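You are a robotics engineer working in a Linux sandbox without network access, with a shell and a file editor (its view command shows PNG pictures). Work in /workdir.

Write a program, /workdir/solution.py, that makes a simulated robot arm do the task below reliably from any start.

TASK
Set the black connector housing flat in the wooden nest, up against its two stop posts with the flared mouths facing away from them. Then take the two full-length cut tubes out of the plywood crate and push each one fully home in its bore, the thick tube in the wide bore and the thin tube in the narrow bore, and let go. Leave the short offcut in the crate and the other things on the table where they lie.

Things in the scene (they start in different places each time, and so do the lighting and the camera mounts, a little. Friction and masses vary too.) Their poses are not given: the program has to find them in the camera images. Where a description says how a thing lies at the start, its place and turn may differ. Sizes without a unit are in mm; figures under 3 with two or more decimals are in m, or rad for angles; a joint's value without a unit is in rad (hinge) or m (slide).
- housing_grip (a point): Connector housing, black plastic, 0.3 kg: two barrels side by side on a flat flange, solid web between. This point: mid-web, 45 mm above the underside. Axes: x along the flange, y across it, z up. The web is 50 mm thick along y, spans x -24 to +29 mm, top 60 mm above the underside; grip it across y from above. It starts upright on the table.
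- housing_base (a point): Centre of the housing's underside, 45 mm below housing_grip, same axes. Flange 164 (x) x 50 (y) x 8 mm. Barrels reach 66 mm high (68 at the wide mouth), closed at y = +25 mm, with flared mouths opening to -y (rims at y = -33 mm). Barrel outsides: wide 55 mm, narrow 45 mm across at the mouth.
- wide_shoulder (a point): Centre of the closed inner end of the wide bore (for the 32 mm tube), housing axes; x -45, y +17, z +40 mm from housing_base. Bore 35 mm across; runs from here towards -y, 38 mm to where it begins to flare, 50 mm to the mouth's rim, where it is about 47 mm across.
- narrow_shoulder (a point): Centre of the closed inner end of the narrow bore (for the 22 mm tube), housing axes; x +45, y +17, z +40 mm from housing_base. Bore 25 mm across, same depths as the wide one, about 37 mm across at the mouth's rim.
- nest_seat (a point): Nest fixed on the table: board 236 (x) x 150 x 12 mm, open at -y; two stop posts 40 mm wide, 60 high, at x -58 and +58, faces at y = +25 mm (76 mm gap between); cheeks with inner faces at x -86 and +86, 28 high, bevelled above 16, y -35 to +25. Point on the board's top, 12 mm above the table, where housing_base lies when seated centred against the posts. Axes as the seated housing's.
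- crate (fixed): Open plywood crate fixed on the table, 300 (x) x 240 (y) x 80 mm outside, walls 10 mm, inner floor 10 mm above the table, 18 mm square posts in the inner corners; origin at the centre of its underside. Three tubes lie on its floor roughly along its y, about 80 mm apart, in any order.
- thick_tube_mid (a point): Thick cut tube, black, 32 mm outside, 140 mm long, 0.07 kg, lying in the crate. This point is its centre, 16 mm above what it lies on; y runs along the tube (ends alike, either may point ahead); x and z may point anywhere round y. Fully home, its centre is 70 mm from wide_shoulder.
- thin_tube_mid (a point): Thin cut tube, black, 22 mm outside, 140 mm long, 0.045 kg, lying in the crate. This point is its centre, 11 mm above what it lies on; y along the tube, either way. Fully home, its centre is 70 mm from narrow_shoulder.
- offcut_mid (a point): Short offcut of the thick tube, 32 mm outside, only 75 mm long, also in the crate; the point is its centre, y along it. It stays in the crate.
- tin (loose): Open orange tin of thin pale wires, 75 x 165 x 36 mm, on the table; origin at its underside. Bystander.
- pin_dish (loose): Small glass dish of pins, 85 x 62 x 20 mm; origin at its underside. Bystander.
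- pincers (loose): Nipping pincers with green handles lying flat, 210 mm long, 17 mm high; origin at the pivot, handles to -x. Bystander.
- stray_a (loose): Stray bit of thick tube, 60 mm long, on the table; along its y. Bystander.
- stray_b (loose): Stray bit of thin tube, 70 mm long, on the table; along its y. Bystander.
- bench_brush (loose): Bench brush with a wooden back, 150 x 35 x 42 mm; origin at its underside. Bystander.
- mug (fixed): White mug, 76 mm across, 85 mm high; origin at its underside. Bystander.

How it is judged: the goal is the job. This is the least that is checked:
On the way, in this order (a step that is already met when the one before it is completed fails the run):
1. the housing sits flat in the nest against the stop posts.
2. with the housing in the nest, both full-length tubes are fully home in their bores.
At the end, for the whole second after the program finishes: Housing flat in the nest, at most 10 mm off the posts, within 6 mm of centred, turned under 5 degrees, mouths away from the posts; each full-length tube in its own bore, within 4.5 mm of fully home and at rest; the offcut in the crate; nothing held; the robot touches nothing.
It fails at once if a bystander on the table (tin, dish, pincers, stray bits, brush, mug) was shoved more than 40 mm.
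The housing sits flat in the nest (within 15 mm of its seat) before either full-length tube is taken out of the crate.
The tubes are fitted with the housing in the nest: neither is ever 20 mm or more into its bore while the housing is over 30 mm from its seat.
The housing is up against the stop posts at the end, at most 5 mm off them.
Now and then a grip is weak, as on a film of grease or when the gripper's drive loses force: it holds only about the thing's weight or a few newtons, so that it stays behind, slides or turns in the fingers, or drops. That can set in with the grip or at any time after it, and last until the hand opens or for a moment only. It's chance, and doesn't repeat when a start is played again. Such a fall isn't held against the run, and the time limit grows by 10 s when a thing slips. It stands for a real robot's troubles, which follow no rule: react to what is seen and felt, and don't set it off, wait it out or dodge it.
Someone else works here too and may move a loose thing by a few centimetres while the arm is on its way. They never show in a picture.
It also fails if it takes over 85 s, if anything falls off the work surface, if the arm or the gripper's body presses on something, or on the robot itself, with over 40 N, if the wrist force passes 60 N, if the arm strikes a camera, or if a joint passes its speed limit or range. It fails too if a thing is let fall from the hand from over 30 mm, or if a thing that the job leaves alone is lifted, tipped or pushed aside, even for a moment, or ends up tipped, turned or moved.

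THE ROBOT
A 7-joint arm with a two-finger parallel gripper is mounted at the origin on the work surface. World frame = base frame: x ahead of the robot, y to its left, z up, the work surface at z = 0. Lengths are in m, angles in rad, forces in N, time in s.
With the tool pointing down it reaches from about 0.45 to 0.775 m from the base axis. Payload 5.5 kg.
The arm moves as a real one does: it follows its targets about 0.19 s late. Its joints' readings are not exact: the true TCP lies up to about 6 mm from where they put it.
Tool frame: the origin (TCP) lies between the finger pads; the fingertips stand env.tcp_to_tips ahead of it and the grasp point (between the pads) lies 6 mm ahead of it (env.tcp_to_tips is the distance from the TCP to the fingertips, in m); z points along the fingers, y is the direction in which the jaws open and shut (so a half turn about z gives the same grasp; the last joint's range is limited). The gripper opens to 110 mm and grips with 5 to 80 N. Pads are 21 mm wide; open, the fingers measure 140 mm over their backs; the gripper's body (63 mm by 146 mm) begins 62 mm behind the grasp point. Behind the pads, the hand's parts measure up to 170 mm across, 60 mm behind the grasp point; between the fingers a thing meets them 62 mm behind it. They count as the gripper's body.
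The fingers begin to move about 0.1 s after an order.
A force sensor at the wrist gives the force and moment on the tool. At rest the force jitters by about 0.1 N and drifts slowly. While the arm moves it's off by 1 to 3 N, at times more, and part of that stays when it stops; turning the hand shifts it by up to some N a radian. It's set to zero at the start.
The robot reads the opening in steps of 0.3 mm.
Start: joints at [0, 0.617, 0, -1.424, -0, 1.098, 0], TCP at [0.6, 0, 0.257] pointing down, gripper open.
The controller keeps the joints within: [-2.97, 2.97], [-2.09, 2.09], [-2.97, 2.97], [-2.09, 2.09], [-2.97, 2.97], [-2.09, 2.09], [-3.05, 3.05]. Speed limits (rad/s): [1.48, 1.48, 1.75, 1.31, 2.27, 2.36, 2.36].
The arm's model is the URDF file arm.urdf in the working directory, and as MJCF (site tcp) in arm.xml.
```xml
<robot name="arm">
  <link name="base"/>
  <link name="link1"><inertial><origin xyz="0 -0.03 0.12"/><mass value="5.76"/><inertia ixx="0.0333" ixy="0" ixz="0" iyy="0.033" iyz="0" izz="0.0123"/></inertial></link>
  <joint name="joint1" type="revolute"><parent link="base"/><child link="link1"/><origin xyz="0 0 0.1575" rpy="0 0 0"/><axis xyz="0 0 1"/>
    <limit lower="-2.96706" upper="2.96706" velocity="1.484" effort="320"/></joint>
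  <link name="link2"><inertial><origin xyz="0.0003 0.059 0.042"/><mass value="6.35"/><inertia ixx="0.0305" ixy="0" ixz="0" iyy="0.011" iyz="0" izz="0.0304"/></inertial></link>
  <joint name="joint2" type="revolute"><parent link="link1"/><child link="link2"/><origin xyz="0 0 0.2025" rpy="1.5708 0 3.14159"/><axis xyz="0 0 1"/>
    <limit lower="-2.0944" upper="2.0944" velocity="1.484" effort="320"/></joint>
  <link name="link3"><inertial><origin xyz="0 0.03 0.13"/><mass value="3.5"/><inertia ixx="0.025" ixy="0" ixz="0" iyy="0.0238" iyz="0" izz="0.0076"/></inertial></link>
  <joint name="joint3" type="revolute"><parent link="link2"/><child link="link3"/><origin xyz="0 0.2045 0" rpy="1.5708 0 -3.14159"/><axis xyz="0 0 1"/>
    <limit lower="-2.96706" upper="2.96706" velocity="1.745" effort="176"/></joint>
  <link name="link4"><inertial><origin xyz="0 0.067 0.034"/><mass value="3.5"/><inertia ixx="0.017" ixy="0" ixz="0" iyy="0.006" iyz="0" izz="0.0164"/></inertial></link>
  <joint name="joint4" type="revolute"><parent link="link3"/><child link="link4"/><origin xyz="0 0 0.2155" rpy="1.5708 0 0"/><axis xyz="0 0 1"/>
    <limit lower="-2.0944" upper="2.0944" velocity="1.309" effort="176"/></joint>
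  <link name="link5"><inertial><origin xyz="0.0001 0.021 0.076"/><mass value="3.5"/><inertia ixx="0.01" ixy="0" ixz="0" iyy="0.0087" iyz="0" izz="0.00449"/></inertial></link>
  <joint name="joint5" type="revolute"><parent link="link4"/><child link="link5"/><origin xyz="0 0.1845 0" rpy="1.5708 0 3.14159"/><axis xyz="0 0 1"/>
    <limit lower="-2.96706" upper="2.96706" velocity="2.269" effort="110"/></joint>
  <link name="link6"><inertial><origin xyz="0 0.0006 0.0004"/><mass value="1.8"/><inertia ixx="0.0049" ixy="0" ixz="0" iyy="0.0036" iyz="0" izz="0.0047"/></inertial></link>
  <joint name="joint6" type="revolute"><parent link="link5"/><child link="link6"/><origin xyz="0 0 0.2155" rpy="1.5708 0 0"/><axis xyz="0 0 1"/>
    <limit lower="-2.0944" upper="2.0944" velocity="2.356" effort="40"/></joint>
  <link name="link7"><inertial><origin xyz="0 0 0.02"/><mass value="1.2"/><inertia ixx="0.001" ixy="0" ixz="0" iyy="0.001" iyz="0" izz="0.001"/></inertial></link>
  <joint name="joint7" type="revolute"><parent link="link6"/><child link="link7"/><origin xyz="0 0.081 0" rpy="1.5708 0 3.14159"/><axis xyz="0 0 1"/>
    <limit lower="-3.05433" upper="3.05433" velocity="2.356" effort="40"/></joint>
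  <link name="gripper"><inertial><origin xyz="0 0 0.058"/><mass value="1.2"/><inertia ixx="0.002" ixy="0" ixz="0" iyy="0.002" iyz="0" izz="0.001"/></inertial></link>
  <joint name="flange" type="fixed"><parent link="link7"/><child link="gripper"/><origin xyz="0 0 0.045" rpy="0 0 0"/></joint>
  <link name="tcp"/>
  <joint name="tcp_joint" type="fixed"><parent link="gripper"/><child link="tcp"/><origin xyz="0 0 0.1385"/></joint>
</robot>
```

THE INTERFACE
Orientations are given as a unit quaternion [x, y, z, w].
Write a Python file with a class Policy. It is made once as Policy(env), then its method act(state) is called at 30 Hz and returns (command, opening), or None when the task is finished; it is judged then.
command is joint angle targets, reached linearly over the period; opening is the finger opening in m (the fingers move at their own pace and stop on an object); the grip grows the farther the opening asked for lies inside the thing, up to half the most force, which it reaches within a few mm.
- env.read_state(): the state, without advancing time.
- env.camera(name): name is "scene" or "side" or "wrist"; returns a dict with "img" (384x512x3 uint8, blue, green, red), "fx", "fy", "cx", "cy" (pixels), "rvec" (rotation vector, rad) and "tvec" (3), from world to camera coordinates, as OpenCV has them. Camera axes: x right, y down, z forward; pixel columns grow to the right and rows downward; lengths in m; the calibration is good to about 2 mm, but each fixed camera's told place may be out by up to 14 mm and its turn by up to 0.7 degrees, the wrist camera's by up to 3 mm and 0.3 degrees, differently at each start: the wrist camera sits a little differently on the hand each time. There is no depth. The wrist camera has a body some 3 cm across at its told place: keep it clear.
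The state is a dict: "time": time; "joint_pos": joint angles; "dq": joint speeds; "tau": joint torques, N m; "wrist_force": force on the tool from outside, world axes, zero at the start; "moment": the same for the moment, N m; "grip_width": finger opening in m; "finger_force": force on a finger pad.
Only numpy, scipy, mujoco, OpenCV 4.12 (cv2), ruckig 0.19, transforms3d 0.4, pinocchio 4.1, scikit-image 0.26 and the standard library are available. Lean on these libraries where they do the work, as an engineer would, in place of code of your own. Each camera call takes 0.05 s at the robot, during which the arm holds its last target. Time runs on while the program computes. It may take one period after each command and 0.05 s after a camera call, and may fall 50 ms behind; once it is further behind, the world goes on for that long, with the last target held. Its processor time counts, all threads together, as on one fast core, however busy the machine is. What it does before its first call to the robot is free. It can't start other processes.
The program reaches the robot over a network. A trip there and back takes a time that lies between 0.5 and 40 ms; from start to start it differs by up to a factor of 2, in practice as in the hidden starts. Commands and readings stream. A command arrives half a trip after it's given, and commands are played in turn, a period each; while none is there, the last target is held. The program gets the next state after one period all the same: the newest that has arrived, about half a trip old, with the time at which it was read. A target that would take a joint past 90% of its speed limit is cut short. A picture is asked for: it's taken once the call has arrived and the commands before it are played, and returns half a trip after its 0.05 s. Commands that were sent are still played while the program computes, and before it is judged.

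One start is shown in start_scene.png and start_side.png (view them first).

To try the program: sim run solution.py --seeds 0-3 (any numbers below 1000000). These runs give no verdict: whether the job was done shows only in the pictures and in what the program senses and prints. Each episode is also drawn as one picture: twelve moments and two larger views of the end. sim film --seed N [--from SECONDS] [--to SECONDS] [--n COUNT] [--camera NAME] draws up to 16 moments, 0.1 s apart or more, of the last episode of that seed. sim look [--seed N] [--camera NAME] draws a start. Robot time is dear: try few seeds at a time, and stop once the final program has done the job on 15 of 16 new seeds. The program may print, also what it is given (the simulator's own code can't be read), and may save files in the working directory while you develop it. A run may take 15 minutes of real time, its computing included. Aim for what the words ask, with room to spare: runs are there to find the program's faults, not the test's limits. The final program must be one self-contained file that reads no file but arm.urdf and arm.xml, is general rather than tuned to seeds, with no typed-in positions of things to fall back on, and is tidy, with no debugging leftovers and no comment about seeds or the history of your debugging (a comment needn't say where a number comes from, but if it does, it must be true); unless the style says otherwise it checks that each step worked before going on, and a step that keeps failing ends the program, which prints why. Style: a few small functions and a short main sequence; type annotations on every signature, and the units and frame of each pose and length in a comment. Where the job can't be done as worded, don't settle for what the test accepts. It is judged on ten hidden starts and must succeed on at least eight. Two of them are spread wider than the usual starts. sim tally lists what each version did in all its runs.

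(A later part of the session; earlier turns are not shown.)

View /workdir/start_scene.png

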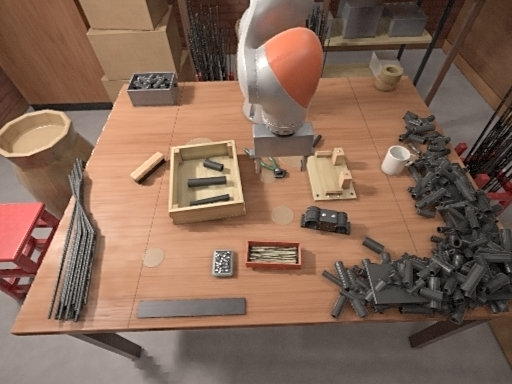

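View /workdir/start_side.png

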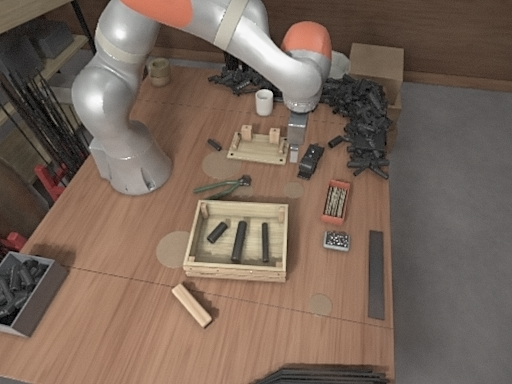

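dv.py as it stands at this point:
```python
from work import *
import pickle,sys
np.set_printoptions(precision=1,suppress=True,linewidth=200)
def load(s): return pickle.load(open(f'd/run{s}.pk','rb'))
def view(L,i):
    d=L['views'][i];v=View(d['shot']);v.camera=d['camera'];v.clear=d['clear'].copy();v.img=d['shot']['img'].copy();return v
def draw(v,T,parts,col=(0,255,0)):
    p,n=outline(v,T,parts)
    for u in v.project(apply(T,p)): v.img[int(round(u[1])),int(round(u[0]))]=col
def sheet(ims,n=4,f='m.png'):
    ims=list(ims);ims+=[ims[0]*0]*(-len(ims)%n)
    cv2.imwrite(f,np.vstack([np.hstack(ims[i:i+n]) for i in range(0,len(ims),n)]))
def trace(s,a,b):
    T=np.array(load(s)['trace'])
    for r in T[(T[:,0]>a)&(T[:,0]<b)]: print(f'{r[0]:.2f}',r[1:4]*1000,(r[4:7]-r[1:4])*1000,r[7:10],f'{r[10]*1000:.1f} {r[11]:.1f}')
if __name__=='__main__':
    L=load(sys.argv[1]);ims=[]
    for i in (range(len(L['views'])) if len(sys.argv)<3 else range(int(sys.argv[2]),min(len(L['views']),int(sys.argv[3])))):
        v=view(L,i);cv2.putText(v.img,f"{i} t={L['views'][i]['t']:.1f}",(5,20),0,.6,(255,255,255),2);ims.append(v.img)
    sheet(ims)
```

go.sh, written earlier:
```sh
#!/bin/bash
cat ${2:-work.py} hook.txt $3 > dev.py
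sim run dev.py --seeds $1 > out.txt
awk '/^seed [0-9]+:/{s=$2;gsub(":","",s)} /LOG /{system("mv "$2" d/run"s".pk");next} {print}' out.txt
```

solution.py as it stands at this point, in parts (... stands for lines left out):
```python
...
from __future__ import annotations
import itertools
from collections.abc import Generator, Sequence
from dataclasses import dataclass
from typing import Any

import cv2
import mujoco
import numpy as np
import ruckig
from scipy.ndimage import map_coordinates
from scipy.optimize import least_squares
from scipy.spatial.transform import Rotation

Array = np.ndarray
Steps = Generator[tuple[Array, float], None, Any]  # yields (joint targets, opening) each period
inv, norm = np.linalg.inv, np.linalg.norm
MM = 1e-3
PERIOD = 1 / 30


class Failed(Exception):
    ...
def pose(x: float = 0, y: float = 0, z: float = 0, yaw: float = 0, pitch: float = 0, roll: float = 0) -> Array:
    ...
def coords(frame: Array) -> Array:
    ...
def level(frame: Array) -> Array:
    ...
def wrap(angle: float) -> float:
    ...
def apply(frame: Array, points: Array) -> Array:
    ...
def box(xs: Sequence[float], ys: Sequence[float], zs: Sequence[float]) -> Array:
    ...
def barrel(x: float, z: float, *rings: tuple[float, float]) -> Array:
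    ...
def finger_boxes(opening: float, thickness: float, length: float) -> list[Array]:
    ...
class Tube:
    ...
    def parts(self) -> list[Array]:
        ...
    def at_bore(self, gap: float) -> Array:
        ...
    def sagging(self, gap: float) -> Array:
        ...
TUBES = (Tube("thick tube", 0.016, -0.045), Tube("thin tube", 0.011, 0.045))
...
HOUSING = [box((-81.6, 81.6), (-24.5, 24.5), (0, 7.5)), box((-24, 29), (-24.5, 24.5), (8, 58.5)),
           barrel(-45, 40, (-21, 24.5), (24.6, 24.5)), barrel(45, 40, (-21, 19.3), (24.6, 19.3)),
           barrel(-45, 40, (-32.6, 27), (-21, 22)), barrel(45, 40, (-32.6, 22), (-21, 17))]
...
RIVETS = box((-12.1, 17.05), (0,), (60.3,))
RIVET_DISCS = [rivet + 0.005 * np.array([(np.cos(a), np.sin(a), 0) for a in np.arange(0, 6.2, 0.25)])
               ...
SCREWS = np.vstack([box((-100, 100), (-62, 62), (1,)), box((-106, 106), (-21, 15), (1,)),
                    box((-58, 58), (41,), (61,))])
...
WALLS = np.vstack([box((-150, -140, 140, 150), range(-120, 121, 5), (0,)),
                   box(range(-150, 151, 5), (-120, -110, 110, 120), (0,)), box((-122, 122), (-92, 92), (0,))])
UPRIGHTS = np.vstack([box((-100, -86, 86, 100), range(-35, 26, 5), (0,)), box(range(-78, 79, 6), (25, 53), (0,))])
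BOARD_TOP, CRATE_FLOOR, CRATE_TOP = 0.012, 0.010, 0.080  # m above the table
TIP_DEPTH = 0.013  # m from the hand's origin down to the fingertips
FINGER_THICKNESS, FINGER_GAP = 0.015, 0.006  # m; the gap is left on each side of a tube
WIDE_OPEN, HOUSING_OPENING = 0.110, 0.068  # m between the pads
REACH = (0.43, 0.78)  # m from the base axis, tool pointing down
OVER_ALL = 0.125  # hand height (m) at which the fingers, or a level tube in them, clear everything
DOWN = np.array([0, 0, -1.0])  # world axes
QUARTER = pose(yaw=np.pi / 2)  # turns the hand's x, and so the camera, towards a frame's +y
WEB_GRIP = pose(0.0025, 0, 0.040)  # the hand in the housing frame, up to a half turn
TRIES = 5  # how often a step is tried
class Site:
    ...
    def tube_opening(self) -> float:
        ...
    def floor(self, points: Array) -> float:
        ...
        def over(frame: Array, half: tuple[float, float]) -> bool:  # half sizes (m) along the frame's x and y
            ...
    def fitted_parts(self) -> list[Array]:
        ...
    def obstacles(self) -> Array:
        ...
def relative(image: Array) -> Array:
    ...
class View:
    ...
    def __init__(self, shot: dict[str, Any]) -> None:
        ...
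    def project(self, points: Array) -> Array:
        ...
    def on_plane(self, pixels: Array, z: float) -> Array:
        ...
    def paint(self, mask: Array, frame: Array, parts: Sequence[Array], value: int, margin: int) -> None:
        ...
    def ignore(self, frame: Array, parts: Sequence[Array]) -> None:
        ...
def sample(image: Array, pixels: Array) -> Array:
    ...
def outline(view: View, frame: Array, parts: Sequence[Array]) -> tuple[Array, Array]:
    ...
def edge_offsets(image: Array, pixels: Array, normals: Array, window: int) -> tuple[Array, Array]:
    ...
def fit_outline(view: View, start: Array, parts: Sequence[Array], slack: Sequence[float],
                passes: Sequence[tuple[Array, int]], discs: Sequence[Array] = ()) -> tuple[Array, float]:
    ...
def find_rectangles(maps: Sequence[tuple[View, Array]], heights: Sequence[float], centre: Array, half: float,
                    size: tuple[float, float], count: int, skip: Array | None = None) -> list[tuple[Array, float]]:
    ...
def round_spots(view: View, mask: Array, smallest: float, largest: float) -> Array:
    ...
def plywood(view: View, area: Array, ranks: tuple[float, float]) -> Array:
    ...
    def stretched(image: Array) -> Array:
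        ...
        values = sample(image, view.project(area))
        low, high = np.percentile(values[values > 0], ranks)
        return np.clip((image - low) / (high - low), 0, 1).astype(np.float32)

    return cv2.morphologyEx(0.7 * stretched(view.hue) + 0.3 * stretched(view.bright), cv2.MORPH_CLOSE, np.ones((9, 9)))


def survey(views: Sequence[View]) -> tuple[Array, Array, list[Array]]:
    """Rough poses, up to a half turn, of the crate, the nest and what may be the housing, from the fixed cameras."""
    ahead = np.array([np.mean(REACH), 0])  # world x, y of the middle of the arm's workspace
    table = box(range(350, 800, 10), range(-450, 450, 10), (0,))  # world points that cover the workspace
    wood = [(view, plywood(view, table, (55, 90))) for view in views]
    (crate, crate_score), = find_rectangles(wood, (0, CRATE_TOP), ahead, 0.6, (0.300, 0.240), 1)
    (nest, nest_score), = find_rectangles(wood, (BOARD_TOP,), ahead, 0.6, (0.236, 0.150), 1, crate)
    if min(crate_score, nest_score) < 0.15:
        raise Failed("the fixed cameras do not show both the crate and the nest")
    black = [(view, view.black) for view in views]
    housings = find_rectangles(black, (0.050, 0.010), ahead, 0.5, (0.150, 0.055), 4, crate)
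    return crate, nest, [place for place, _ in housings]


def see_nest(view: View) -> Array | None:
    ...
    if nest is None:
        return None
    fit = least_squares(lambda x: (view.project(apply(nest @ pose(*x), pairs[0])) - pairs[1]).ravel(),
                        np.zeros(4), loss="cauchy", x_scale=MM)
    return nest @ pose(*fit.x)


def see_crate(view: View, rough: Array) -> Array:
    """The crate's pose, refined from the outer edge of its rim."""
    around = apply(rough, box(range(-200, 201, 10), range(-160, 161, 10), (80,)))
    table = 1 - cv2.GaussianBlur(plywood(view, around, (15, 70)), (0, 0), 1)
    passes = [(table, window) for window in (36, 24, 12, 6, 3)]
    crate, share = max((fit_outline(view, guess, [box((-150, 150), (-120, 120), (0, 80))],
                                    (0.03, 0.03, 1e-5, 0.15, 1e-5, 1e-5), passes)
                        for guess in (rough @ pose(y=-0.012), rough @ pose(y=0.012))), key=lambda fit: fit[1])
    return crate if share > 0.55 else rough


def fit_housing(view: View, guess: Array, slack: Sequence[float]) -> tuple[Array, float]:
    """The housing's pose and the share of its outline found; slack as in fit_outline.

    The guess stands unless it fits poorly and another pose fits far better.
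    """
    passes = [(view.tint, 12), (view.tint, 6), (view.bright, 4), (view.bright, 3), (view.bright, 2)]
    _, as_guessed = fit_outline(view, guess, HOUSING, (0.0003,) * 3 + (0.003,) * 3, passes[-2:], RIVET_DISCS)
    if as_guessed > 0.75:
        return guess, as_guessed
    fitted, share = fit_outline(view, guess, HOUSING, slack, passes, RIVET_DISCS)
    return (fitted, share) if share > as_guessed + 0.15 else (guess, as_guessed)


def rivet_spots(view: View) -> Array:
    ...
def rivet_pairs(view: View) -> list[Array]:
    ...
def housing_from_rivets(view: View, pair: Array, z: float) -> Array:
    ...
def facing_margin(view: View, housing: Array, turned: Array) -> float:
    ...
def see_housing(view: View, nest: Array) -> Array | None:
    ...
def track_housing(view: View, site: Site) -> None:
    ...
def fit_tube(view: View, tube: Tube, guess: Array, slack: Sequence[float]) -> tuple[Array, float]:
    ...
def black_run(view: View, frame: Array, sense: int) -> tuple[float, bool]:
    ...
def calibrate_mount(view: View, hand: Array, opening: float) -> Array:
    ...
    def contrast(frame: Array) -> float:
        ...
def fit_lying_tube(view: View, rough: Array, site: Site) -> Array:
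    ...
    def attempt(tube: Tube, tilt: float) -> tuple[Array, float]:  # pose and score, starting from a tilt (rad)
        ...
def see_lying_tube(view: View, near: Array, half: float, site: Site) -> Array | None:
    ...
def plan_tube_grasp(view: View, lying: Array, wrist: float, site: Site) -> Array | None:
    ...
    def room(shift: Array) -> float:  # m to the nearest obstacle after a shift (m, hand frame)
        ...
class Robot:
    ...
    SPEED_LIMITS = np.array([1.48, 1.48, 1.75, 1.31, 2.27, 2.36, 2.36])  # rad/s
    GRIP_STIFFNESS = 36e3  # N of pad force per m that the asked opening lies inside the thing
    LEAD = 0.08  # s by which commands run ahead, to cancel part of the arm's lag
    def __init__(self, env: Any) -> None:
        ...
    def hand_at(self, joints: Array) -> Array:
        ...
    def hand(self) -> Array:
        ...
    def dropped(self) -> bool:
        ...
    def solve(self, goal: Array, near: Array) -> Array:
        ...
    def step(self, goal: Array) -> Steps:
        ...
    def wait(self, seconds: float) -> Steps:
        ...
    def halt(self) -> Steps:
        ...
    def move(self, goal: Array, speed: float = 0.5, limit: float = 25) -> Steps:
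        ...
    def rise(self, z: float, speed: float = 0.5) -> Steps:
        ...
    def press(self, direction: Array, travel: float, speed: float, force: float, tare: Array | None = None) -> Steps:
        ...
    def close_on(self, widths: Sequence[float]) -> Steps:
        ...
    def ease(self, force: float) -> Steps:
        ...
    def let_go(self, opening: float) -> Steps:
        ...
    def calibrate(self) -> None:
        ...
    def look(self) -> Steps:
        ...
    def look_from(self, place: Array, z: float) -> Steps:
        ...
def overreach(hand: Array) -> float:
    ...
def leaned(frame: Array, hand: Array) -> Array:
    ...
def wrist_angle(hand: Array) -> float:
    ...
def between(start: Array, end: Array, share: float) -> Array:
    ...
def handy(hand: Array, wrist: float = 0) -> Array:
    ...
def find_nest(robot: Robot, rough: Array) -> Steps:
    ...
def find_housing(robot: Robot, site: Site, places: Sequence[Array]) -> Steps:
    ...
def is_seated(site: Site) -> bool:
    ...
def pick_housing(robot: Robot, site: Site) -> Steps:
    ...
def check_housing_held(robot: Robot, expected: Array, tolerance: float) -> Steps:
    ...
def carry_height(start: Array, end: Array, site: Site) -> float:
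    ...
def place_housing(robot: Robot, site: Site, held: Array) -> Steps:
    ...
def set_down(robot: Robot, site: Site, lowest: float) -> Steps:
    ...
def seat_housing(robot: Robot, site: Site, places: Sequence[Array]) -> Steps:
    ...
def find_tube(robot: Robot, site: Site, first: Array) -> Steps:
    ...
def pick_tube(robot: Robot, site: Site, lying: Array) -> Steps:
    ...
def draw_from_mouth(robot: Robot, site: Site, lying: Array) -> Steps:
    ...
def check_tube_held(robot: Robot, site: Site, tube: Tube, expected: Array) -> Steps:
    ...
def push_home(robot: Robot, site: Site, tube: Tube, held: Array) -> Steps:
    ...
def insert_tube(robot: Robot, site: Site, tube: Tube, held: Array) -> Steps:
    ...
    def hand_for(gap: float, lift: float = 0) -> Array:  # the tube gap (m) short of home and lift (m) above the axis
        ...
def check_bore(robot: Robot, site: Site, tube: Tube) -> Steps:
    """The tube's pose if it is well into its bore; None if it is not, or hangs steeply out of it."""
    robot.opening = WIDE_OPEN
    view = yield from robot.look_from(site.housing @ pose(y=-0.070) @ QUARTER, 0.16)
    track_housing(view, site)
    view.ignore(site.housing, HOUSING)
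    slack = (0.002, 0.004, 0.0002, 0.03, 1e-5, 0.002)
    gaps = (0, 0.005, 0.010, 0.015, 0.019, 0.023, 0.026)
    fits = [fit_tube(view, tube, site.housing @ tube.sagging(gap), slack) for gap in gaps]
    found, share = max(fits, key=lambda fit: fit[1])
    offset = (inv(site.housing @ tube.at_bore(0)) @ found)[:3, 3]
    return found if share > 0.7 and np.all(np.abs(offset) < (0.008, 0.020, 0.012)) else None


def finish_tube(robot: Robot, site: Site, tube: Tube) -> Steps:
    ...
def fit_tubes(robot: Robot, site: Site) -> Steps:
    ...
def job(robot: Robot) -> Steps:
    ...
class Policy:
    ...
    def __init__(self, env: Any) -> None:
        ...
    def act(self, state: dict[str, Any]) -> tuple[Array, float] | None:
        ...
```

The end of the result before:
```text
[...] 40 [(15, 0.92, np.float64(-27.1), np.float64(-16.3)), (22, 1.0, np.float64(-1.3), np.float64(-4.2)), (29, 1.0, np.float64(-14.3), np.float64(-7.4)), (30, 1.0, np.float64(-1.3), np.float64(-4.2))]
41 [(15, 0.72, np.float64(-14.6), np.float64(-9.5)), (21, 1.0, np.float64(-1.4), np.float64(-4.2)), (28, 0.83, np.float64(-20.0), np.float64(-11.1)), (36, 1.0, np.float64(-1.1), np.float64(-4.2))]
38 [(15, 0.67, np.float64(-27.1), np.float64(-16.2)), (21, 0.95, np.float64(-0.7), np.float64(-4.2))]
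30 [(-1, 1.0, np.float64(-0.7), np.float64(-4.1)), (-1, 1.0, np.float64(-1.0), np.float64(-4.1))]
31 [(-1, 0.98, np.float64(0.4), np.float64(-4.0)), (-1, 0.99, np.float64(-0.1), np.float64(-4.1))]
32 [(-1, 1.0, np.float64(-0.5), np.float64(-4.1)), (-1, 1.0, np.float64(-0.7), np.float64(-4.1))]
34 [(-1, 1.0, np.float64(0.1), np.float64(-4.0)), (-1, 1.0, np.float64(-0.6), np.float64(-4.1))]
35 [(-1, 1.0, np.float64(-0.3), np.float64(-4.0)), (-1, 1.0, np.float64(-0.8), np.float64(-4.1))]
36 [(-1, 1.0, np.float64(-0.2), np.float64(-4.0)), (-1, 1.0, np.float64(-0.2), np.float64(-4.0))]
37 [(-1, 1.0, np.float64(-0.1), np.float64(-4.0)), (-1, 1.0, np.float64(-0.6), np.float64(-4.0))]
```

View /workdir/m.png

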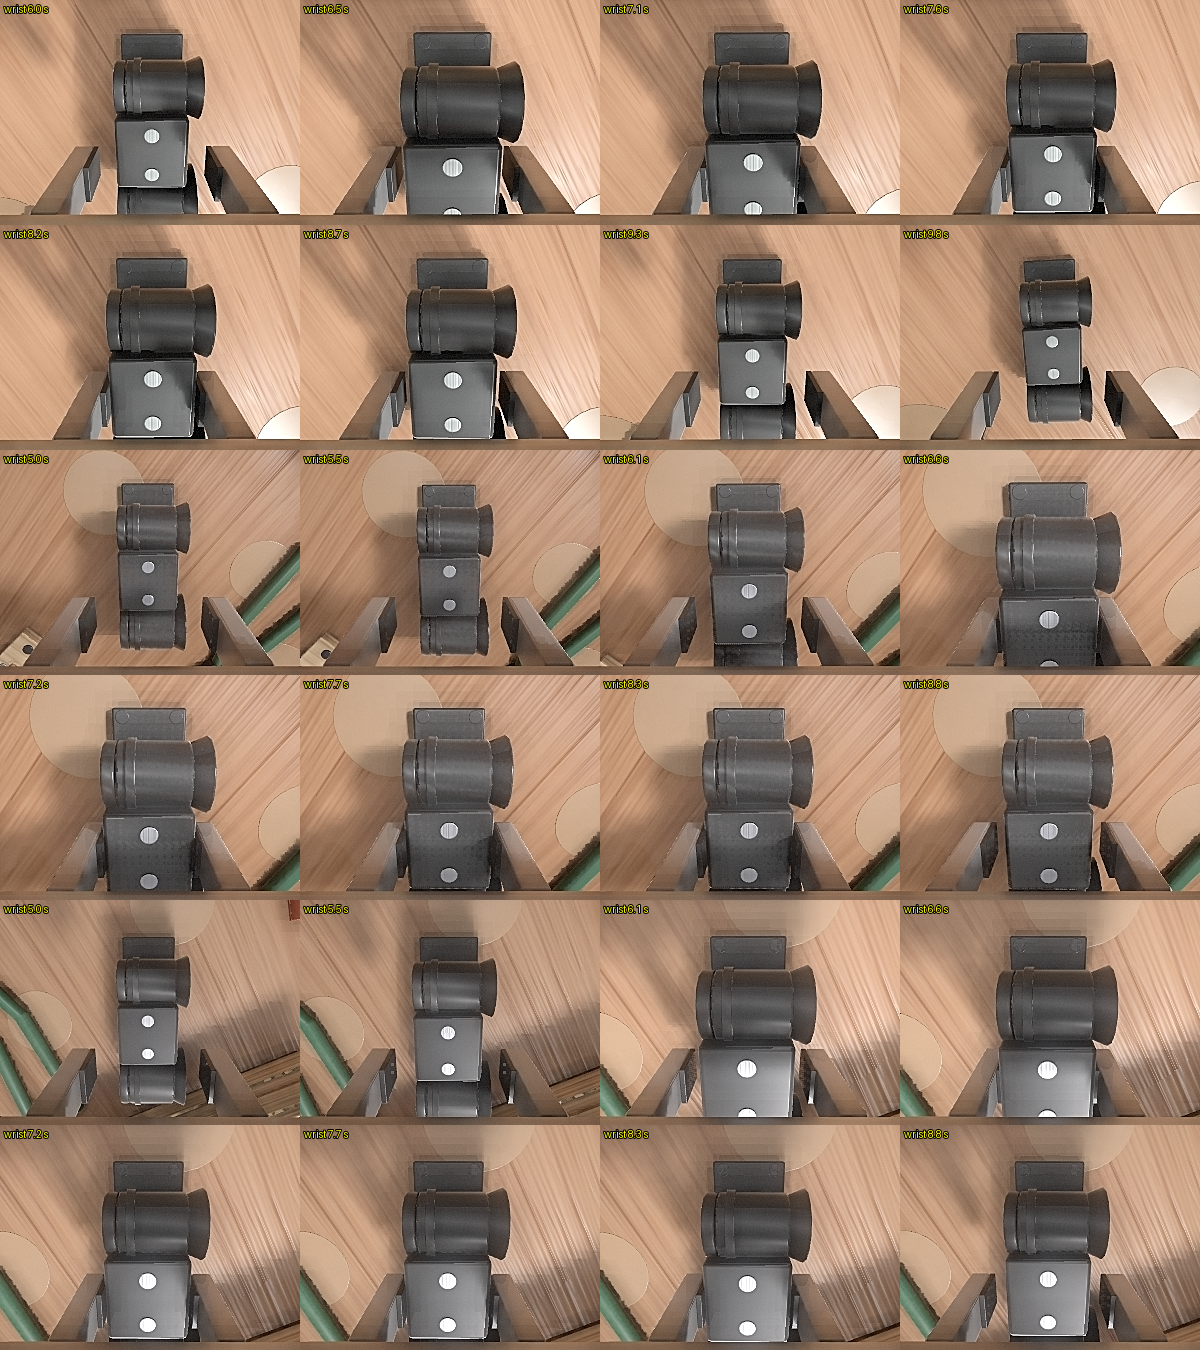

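```bash
cd /workdir && python - <<'EOF'
s = open('work.py').read()
a='''    gaps = (0, 0.005, 0.010, 0.015, 0.019, 0.023, 0.026)
    rough, _ = max(map(attempt, gaps), key=lambda fit: fit[1])
    return attempt(np.clip(-(inv(housing @ tube.at_bore(0)) @ rough)[1, 3], gaps[0], gaps[-1]))
'''
b='''    found, share = max(map(attempt, (0, 0.005, 0.010, 0.015, 0.019, 0.023, 0.026)), key=lambda fit: fit[1])
    gap = -(inv(housing @ tube.at_bore(0)) @ found)[1, 3]
    return attempt(max(gap, 0)) if gap < 0.008 else (found, share)  # near home, the depth needs the matching sag
'''
assert a in s
open('work.py','w').write(s.replace(a,b))
EOF
grep -v '#D$' work.py > solution.py && awk 'length>120' solution.py; sim run solution.py --seeds 114-118 | grep -v "printed\|drawn" | cut -c1-220
```

```text
seed 114: ran (43.44 s, 0.18 s of it while the program computed)
  peaks (forces smoothed over 0.04 s; joint_speed as a share of its limit): {'wrist_N': 23.18, 'joint_speed': 0.7}
    done: the housing is seated and both tubes are home
seed 115: ran (45.23 s, 0.13 s of it while the program computed)
  peaks (forces smoothed over 0.04 s; joint_speed as a share of its limit): {'wrist_N': 26.25, 'joint_speed': 0.7}
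    done: the housing is seated and both tubes are home
seed 116: ran (46.94 s, 0.14 s of it while the program computed)
  peaks (forces smoothed over 0.04 s; joint_speed as a share of its limit): {'wrist_N': 21.16, 'joint_speed': 0.7}
    done: the housing is seated and both tubes are home
seed 117: ran (37.81 s, 1.13 s of it while the program computed)
  peaks (forces smoothed over 0.04 s; joint_speed as a share of its limit): {'wrist_N': 24.74, 'joint_speed': 0.7}; upsets: ['housing was moved 29 mm at 0.8 s']
    no room for the fingers beside a tube
    a tube was missed or has slipped
    no room for the fingers beside a tube
    a tube was missed or has slipped
    no room for the fingers beside a tube
    a tube was missed or has slipped
    no room for the fingers beside a tube
    a tube was missed or has slipped
    no room for the fingers beside a tube
    a tube was missed or has slipped
    no room for the fingers beside a tube
    a tube was missed or has slipped
    no room for the fingers beside a tube
    a tube was missed or has slipped
    giving up: cannot get the tubes into their bores
seed 118: ran (44.31 s, 0.2 s of it while the program computed)
  peaks (forces smoothed over 0.04 s; joint_speed as a share of its limit): {'wrist_N': 21.21, 'joint_speed': 0.7}; upsets: ['housing was moved 15 mm at 2.4 s']
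    done: the housing is seated and both tubes are home
5 run
```

```bash
cd /workdir && ./go.sh 117 | grep -vE "hfit|survey|carry|printed" | cut -c1-170 | head -40; python dv.py 117 9 13
```

View /workdir/m.png

```text
seed 117: ran (37.88 s, 1.14 s of it while the program computed)
  peaks (forces smoothed over 0.04 s; joint_speed as a share of its limit): {'wrist_N': 24.8, 'joint_speed': 0.7}; upsets: ['housing was moved 29 mm at 0.7 s']
    [  2.6|4] nest [448.8 194.3  15.  109.8   0.    0. ] [-0.2  0.2  0.4 -0.2  0.   0. ]
    [  4.8|6] housing [  654.8   -48.8     3.4 -2924.9     0.      0. ]
    [  7.1|7] held px 1.9777808782543314
    [ 10.6|8] held px 1.2620336520541255
    [ 16.6|9] seat [-0.1 -0.2  0.  -3.7  0.   0. ]
    [ 18.3|10] crate share 0.27472527472527475
    [ 18.3|10] crate [ 0.  0.  0. -0.  0.  0.]
    [ 18.3|10]   cand 0.8 0.144 True False
    [ 18.3|10]   lying 0.85 0.52 0.41 0.78 0.81 0.45 0.3 0.32 0.3 0.28 [  574.7  -309.9    19.4 -2974.2    -0.     -0. ]
    [ 19.6|11]   cand 0.79 0.146 True False
    [ 19.6|11]   lying 0.88 0.23 0.73 0.83 0.8 0.68 0.65 0.66 0.59 0.39 [  569.3  -308.6    19.4 -2971.3     0.     -0.1]
    [ 20.2|12]   cand 0.81 0.143 True False
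    [ 20.2|12]   lying 0.89 0.47 0.72 0.84 0.78 0.67 0.62 0.71 0.44 0.48 [  569.6  -309.     19.4 -2977.1    -0.     -0.1]
    [ 20.2|12] room -9 [0. 0. 0.] -9
    [ 20.2|12] no room for the fingers beside a tube
    [ 20.2|12] a tube was missed or has slipped
    [ 21.8|13]   cand 0.77 0.151 False False
    [ 21.8|13]   lying 0.9 0.48 0.88 0.93 0.92 0.84 0.46 0.46 0.48 0.47 [  570.2  -309.3    30.  -2968.6    -0.3   -66.4]
    [ 22.9|14]   cand 0.8 0.144 True False
    [ 22.9|14]   lying 0.85 0.42 0.77 0.89 0.81 0.73 0.71 0.67 0.47 0.55 [  569.7  -309.7    23.7 -2975.7    -1.5  -131.6]
    [ 22.9|14] room -10 [0. 0. 0.] -10
    [ 22.9|14] no room for the fingers beside a tube
    [ 22.9|14] a tube was missed or has slipped
    [ 24.4|15]   cand 0.79 0.152 False False
    [ 24.4|15]   lying 0.9 0.32 0.89 0.93 0.94 0.82 0.48 0.43 0.54 0.49 [  570.3  -309.5    27.8 -2968.9     0.3   109.3]
    [ 25.5|16]   cand 0.8 0.144 True False
    [ 25.5|16]   lying 0.85 0.44 0.77 0.89 0.79 0.72 0.71 0.71 0.52 0.48 [  569.7  -309.7    23.9 -2977.1    -1.7  -125.3]
    [ 25.5|16] room -10 [0. 0. 0.] -10
    [ 25.5|16] no room for the fingers beside a tube
    [ 25.5|16] a tube was missed or has slipped
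    [ 27.0|17]   cand 0.78 0.152 False False
    [ 27.0|17]   lying 0.91 0.32 0.92 0.94 0.94 0.8 0.46 0.47 0.45 0.48 [  570.1  -309.2    31.6 -2968.7    -0.3   -62.1]
    [ 28.1|18]   cand 0.8 0.144 True False
    [ 28.1|18]   lying 0.89 0.41 0.75 0.87 0.8 0.68 0.7 0.7 0.54 0.54 [  569.5  -308.8    19.4 -2981.2    -0.     -0.1]
    [ 28.1|18] room -9 [0. 0. 0.] -9
    [ 28.1|18] no room for the fingers beside a tube
    [ 28.1|18] a tube was missed or has slipped
    [ 29.6|19]   cand 0.78 0.151 False False
```

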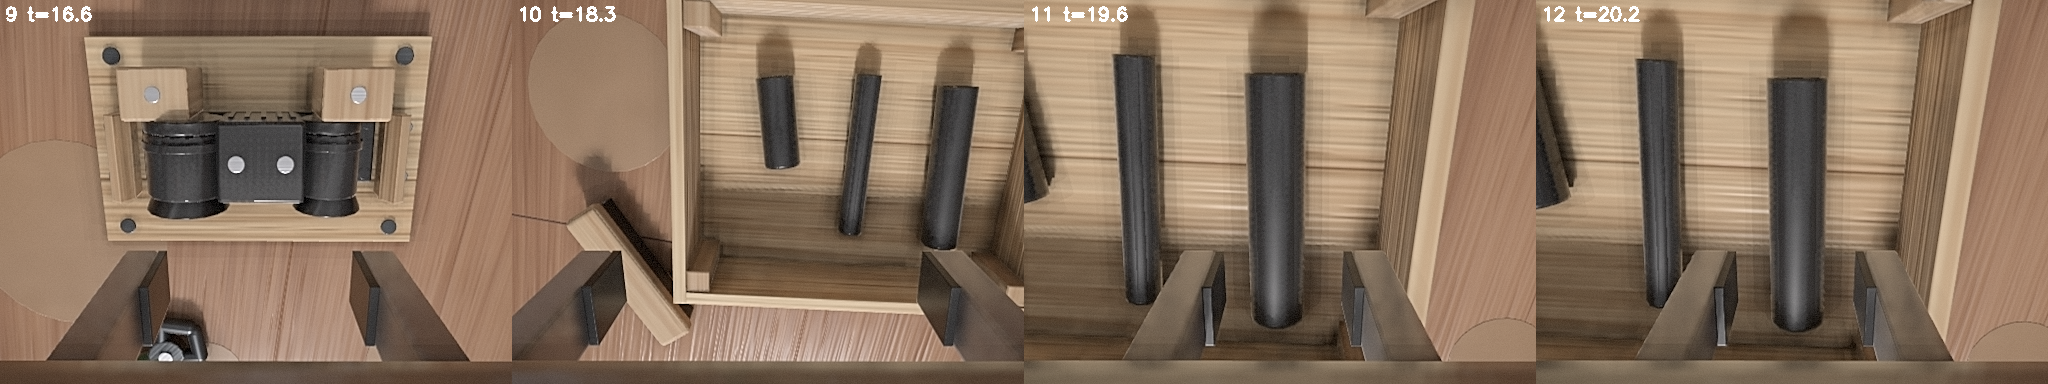

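```bash
cd /workdir && cat > t11.py <<'EOF'
from dv import *
import glob,re,work
work.print=lambda *a:None
for f in sorted(glob.glob('d/run[0-9]*.pk'),key=lambda f:int(re.findall(r'\d+',f)[0])):
    sd=int(re.findall(r'\d+',f)[0]);L=load(sd)
    if not L.get('site') or 'camera' not in L['views'][1]: continue
    c,n,h=survey([view(L,1),view(L,2)])
    e=coords(inv(c)@L['site'][0])*1000; en=coords(inv(n)@L['site'][1])*1000
    print(sd,e[[0,1,3]],en[[0,1]], coords(L['site'][0])[[0,1,3]]*1000)
L=load(117);vs=[view(L,1),view(L,2)];c,n,h=survey(vs)
table = box(range(350, 800, 10), range(-450, 450, 10), (0,))
ims=[]
for v in vs:
    w=cv2.cvtColor((255*plywood(v,table,(55,90))).astype(np.uint8),cv2.COLOR_GRAY2BGR)
    draw(v,c,[box((-150,150),(-120,120),(0,80))]);ims+=[v.img,w]
v=view(L,10);around = apply(c, box(range(-200, 201, 10), range(-160, 161, 10), (80,)))
ims+=[v.img,cv2.cvtColor((255*plywood(v,around,(15,70))).astype(np.uint8),cv2.COLOR_GRAY2BGR)]
sheet(ims,2)
EOF
python t11.py
```

View /workdir/m.png

```text
2 [  0.6  16.5 -50.3] [5.5 9.9] [ 440.1 -359.3 3004. ]
3 [-0.2  7.8 10.7] [  1.7 -11.5] [ 501.6 -342.1 3065.1]
4 [-13.7  -2.1 -49.6] [14.6  6.6] [ 524.5 -179.1 3004.7]
5 [-11.9   8.2   9.7] [14.4  4.5] [ 573.2 -146.4 3064. ]
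6 [0. 0. 0.] [-1.   0.9] [ 476.4 -274.3    0. ]
7 [-11.5   8.1  -2.7] [15.6 -5.9] [ 521.5 -309.  3051.7]
8 [10.4  4.3 29.3] [  3.7 -10.9] [ 452.6 -372.8   29.3]
9 [ 14.2 -13.5 -14.2] [14.4  6. ] [ 551.8 -286.4   73. ]
10 [-12.5  17.  -27. ] [-3.9 11.1] [ 496.  -198.1 3027.3]
11 [ -4.1   8.2 -65.4] [ 8.1 10.2] [ 505.5 -359.9 2989. ]
12 [-10.9   8.1 -19.2] [-1.1 -8.5] [ 563.7 -214.8 3035.2]
13 [-8.4  7.3  4.1] [12.7 -4.7] [ 552.7 -299.4 3058.4]
14 [-0.3 -1.3 -8.5] [15.7 -3.7] [ 407.7 -378.4   78.7]
16 [0. 0. 0.] [ 0.7 -8.3] [ 433.6 -351.4    0. ]
17 [ 14.1  -6.3 -49.5] [6.  1.7] [ 516.2 -254.8  -49.5]
19 [ -3.2   4.9 -24.3] [12.7  3.3] [ 453.5 -365.1 3030. ]
20 [-1.   1.8 -2. ] [-1.2 11.9] [ 526.9 -306.8   -2. ]
22 [ 11.2 -11.1 -31.3] [12.1 -9.8] [ 513.3 -319.6  -31.3]
23 [-13.4   1.8 -41.9] [11.5 -1.7] [ 489.7 -277.3 3012.4]
24 [  2.2 -24.   -6.7] [-4.1 -5.7] [ 452.9 -298.3   -6.7]
25 [ -5.2 -15.  -64.5] [ 9.6 10.2] [ 542.5 -341.3  110.1]
26 [  4.7  -7.7 -37.1] [-8.4  2.4] [ 533.2 -204.4   50.1]
27 [-4.7 11.3 25.6] [-4.   6.1] [ 565.9 -225.9 3080. ]
28 [ -7.4  10.6 -65.6] [ 6.9 -7.9] [ 474.3 -328.4 2988.7]
29 [-5.4 10.1 10.1] [-1.3 13.9] [ 506.6 -362.  3064.5]
30 [-4.  -8.6 17.9] [-4.7  4. ] [ 506.7 -282.9   17.9]
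31 [ 19.1  -0.3 -19.9] [25.8 12.6] [ 529.8 -206.   -19.9]
32 [ 13.6 -15.3 -65.6] [ 8.  -4.2] [ 438.6 -358.1  -65.6]
33 [-10.5  12.    2.2] [8.  5.9] [ 545.8 -150.  3056.5]
34 [  8.  -14.3 -50.5] [-0.7 -4.2] [ 451.4 -339.3   36.8]
35 [ 7.8  4.5 -4.4] [ 9.8 18.8] [ 492.4 -329.2   82.8]
36 [-12.   10.7  22.3] [ 8.9 -8.7] [ 521.7 -328.9 3076.7]
37 [  0.5  -8.9 -36.1] [-0.6  9.4] [ 537.7 -248.9   51.2]
38 [  3.4 -12.9 -59.4] [-14.3  -6.3] [ 463.8 -372.5   27.9]
39 [ 2.8  5.8 20.1] [-13.3   7.5] [ 567.4 -237.  3074.4]
40 [  2.7  17.9 -52.6] [-3.9 -9.6] [ 446.4 -334.8 3001.8]
41 [20.7 -4.5  0. ] [14.2  3.1] [ 463.1 -277.    87.3]
109 [  4.1 -16.4 -64.2] [  1.4 -14.5] [ 540.5 -316.4  -64.2]
117 [ 0.  0. -0.] [-2.3 -2.4] [ 416.4 -317.1  174.5]
```

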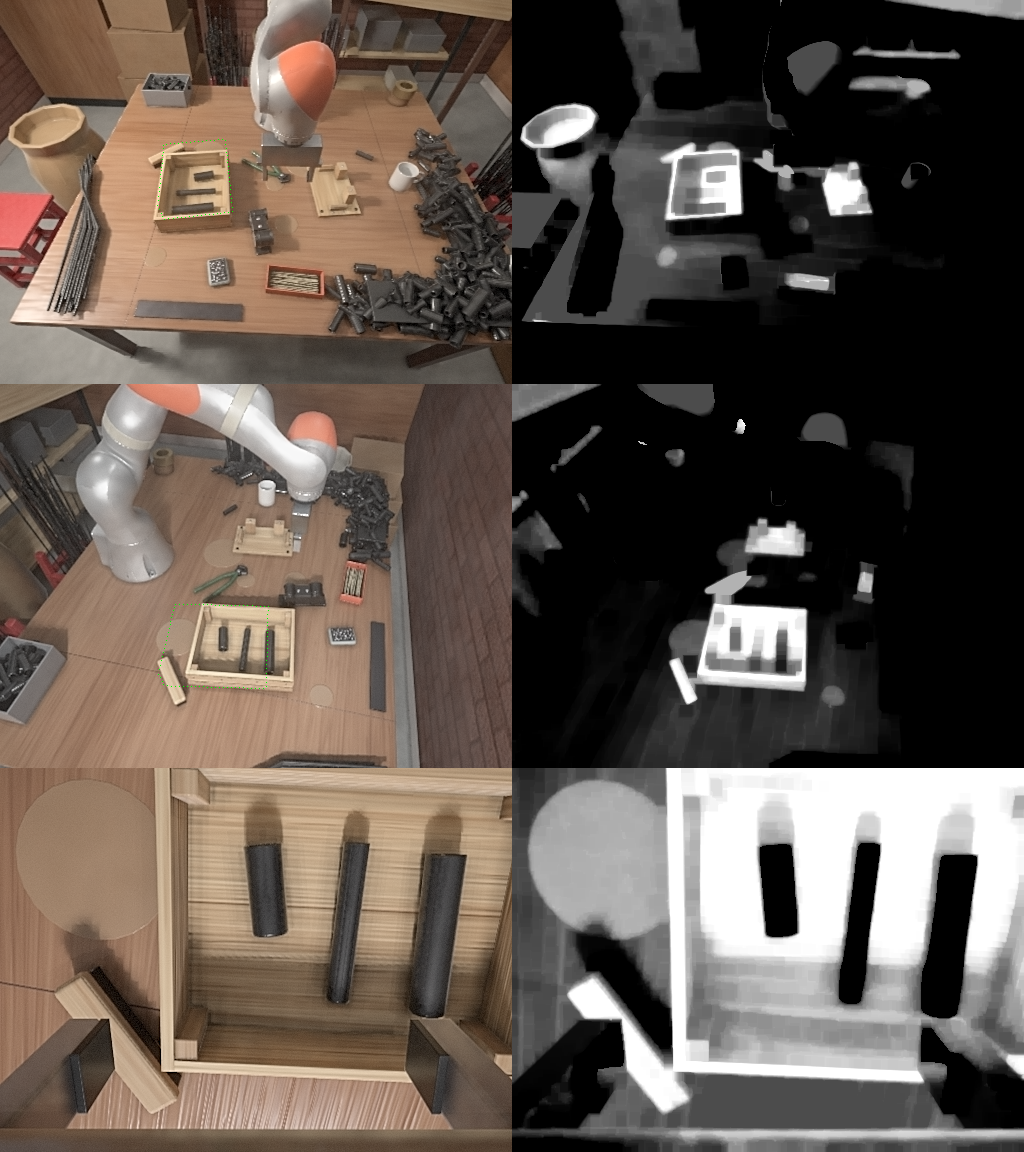

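```bash
cd /workdir && cp work.py work_old.py && python - <<'EOF'
s = open('work.py').read()
def rep(a, b):
    global s
    assert s.count(a) == 1, (s.count(a), a)
    s = s.replace(a, b)
rep('from scipy.spatial.transform import Rotation\n','from scipy.spatial.transform import Rotation\nfrom skimage.morphology import reconstruction\n')
rep('''def survey(views''','''def filled(image: Array) -> Array:
    """The image with every hollow, such as a tube in the crate, raised to the level of what encloses it."""
    flood = np.full_like(image, image.max())
    flood[[0, -1]], flood[:, [0, -1]] = image[[0, -1]], image[:, [0, -1]]
    return reconstruction(flood, image, "erosion")


def survey(views''')
rep('wood = [(view, plywood(view, table, (55, 90))) for','wood = [(view, filled(plywood(view, table, (55, 90)))) for')
a=s[s.index('def see_crate('):s.index('def fit_housing(')]
rep(a,'''def see_crate(view: View, rough: Array) -> Array:
    """The crate's pose from the outer edge of its rim, sought near the rough pose and then farther off."""
    around = apply(rough, box(range(-200, 201, 10), range(-160, 161, 10), (80,)))
    table = 1 - cv2.GaussianBlur(plywood(view, around, (15, 70)), (0, 0), 1)
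    passes = [(table, window) for window in (36, 24, 12, 6, 3)]
    body, slack = [box((-150, 150), (-120, 120), (0, 80))], (0.03, 0.03, 1e-5, 0.15, 1e-5, 1e-5)
    for shifts in (box((0,), (-12, 12), (0,)), box((-80, -40, 0, 40, 80), (-40, 0, 40), (0,))):  # crate frame
        fits = [fit_outline(view, rough @ pose(*shift), body, slack, passes) for shift in shifts]
        crate, share = max(fits, key=lambda fit: fit[1])
        print("crate share", share)  #D
        if share > 0.6:
            return crate
    return rough


''')
open('work.py','w').write(s)
EOF
cat > t12.py <<'EOF'
from dv import *
import glob,re,work,time
sh=[]
work.print=lambda *a:sh.append(round(a[1],2))
for f in sorted(glob.glob('d/run[0-9]*.pk'),key=lambda f:int(re.findall(r'\d+',f)[0])):
    sd=int(re.findall(r'\d+',f)[0]);L=load(sd)
    if not L.get('site') or 'camera' not in L['views'][1]: continue
    t=time.process_time();c,n,h=survey([view(L,1),view(L,2)]);t=time.process_time()-t
    C=L['site'][0]
    if abs(coords(inv(c)@C)[3])>1.6: C=C@pose(yaw=np.pi)
    e=coords(inv(c)@C)*1000; en=coords(inv(n)@L['site'][1])*1000
    idx=[i for i,d in enumerate(L['views']) if i>4 and norm(d['camera'][:2,3]-C[:2,3])<0.17 and d['camera'][2,3]>0.3 and d['t']>14]
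    out=[]
    if idx:
        v=view(L,idx[0])
        for off in ((0,0),(.07,.01),(-.07,-.02),(.02,.05)):
            sh.clear();t2=time.process_time();r=see_crate(v,C@pose(*off,0,.04));t2=time.process_time()-t2
            out.append((list(sh),int(norm((r-C)[:2,3])*1000)))
    print(sd,e[[0,1,3]],en[[0,1]],round(t,2),out,round(t2,2))
L=load(117);print(coords(inv(L['site'][0])@see_crate(view(L,10),L['site'][0]))*1000,sh)
EOF
python t12.py
```

```text
2 [ -7.9  15.8 -50.3] [5.5 9.9] 0.21 [([0.69], 1), ([0.55, 0.71], 1), ([0.58, 0.69], 1), ([0.75], 1)] 0.01
3 [-0.2  7.8 10.7] [  1.7 -11.5] 0.21 [([0.51, 0.62], 98), ([0.45, 0.6], 35), ([0.43, 0.66], 5), ([0.31, 0.61], 4)] 0.07
4 [-13.7  -2.1 -49.6] [14.6  6.6] 0.2 [([0.73], 2), ([0.74], 94), ([0.56, 0.73], 2), ([0.76], 2)] 0.01
5 [-11.9   8.2   9.7] [14.4  4.5] 0.2 [([0.69], 3), ([0.46, 0.69], 3), ([0.52, 0.69], 3), ([0.37, 0.69], 3)] 0.07
6 [0.  8.6 0. ] [-1.   0.9] 0.2 [] 0.07
7 [-11.5   8.1  -2.7] [15.6 -5.9] 0.21 [([1.0], 1), ([0.53, 1.0], 0), ([0.43, 1.0], 1), ([0.65], 38)] 0.01
8 [10.4  4.3 29.3] [  3.7 -10.9] 0.21 [([1.0], 1), ([0.59, 1.0], 1), ([0.57, 1.0], 1), ([0.62], 82)] 0.01
9 [ 14.2 -13.5 -14.2] [14.4  6. ] 0.2 [([1.0], 1), ([0.46, 1.0], 1), ([0.62], 40), ([0.65], 59)] 0.01
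10 [-12.5  17.  -27. ] [-3.9 11.1] 0.2 [([1.0], 2), ([0.61], 94), ([0.5, 1.0], 2), ([1.0], 2)] 0.01
11 [ -4.1   8.2 -65.4] [ 8.1 10.2] 0.21 [([0.99], 1), ([0.49, 1.0], 1), ([0.69], 87), ([1.0], 1)] 0.01
12 [-10.9   8.1 -19.2] [-1.1 -8.5] 0.2 [([0.99], 0), ([0.7], 95), ([0.54, 0.99], 0), ([0.6], 31)] 0.01
13 [-16.9   6.5   4.1] [13.1 -3.6] 0.2 [([1.0], 2), ([0.64], 40), ([0.57, 1.0], 2), ([1.0], 2)] 0.01
14 [-0.3 -1.3 -8.5] [15.7 -3.7] 0.2 [([1.0], 0), ([0.74], 91), ([0.44, 1.0], 0), ([0.82], 70)] 0.01
16 [0. 0. 0.] [ 0.7 -8.3] 0.19 [] 0.01
17 [ 14.1  -6.3 -49.5] [6.  1.7] 0.2 [([0.98], 0), ([0.69], 85), ([0.51, 0.98], 0), ([0.76], 55)] 0.01
19 [ -3.2   4.9 -24.3] [12.7  3.3] 0.2 [([1.0], 0), ([0.49, 1.0], 0), ([0.69], 87), ([0.61], 32)] 0.01
20 [-1.   1.8 -2. ] [-1.2 11.9] 0.2 [([0.99], 0), ([0.59, 0.99], 0), ([0.58, 0.99], 0), ([0.92], 1)] 0.01
22 [ 11.2 -11.1 -31.3] [12.1 -9.8] 0.2 [([0.88], 0), ([0.51, 0.9], 0), ([0.28, 0.88], 0), ([0.72], 60)] 0.01
23 [-13.4   1.8 -41.9] [11.5 -1.7] 0.21 [([0.97], 0), ([0.53, 0.95], 0), ([0.68], 89), ([0.51, 0.97], 0)] 0.08
24 [  2.2 -24.   -6.7] [-4.1 -5.7] 0.2 [([0.53, 1.0], 23), ([0.51, 1.0], 23), ([0.13, 1.0], 23), ([1.0], 23)] 0.01
25 [  3.3 -16.4 -64.5] [ 9.6 10.2] 0.2 [([0.94], 0), ([0.61], 93), ([0.58, 0.94], 0), ([0.86], 57)] 0.01
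26 [  4.7  -7.7 -37.1] [-8.4  2.4] 0.21 [([0.87], 0), ([0.63], 96), ([0.44, 0.88], 0), ([0.81], 54)] 0.01
27 [-4.7 11.3 25.6] [-4.   6.1] 0.2 [([0.87], 0), ([0.45, 0.88], 0), ([0.62], 96), ([0.46, 0.87], 0)] 0.07
28 [ -7.4  10.6 -65.6] [ 6.9 -7.9] 0.21 [([0.93], 0), ([0.49, 0.93], 0), ([0.25, 0.93], 0), ([0.49, 0.93], 0)] 0.07
29 [-5.4 10.1 10.1] [-1.3 13.9] 0.2 [([0.85], 0), ([0.51, 0.85], 0), ([0.6], 86), ([0.55, 0.84], 0)] 0.07
30 [ -4.7  -8.2 -69.3] [-4.7  4. ] 0.2 [([0.89], 0), ([0.47, 0.9], 0), ([0.45, 0.89], 0), ([0.93], 0)] 0.01
31 [ 19.1  -0.3 -19.9] [25.8 12.6] 0.2 [([0.98], 0), ([0.66], 33), ([0.55, 0.97], 0), ([0.98], 0)] 0.01
32 [ 13.6 -15.3 -65.6] [ 8.  -4.2] 0.2 [([0.95], 0), ([0.66], 92), ([0.71], 93), ([0.8], 60)] 0.01
33 [-10.5  12.    2.2] [8.  5.9] 0.21 [([0.89], 8), ([0.45, 0.7], 27), ([0.43, 1.0], 7), ([0.52, 0.52], 53)] 0.08
34 [  8.8  -5.8 -50.5] [-0.7 -4.2] 0.2 [([0.94], 0), ([0.68], 89), ([0.59, 0.94], 0), ([0.88], 52)] 0.01
35 [ 7.8  4.5 -4.4] [ 9.8 18.8] 0.21 [([1.0], 0), ([0.67], 44), ([0.75], 94), ([0.71], 57)] 0.01
36 [-12.   10.7  22.3] [ 8.9 -8.7] 0.21 [([0.88], 0), ([0.45, 0.88], 0), ([0.3, 0.87], 0), ([0.52, 0.85], 0)] 0.07
37 [  0.5  -8.9 -36.1] [-0.6  9.4] 0.21 [([0.86], 0), ([0.48, 0.88], 0), ([0.57, 0.88], 0), ([0.77], 56)] 0.01
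38 [ 12.  -13.6 -59.4] [-14.3  -6.3] 0.21 [([0.95], 0), ([0.73], 95), ([0.51, 0.95], 0), ([0.95], 0)] 0.01
39 [ 2.8  5.8 20.1] [-13.3   7.5] 0.2 [([1.0], 0), ([0.72], 92), ([0.46, 1.0], 0), ([0.53, 0.62], 37)] 0.07
40 [  2.7  17.9 -52.6] [-3.9 -9.6] 0.21 [([0.93], 0), ([0.56, 0.93], 0), ([0.53, 0.93], 0), ([0.46, 0.93], 0)] 0.08
41 [20.7 -4.5  0. ] [14.2  3.1] 0.21 [([0.97], 0), ([0.52, 0.97], 0), ([0.73], 97), ([0.73], 55)] 0.01
109 [  4.1 -16.4 -64.2] [  1.4 -14.5] 0.2 [([0.94], 0), ([0.67], 92), ([0.42, 0.94], 0), ([0.94], 0)] 0.01
117 [-69.    3.5  -0. ] [-2.3 -2.4] 0.21 [([0.27, 0.98], 73), ([1.0], 73), ([0.38, 0.6], 72), ([0.41, 1.0], 73)] 0.07
[ 73.4  -8.7   0.  -49.1  -0.    0. ] [0.41, 1.0, 0.27, 0.98]
```

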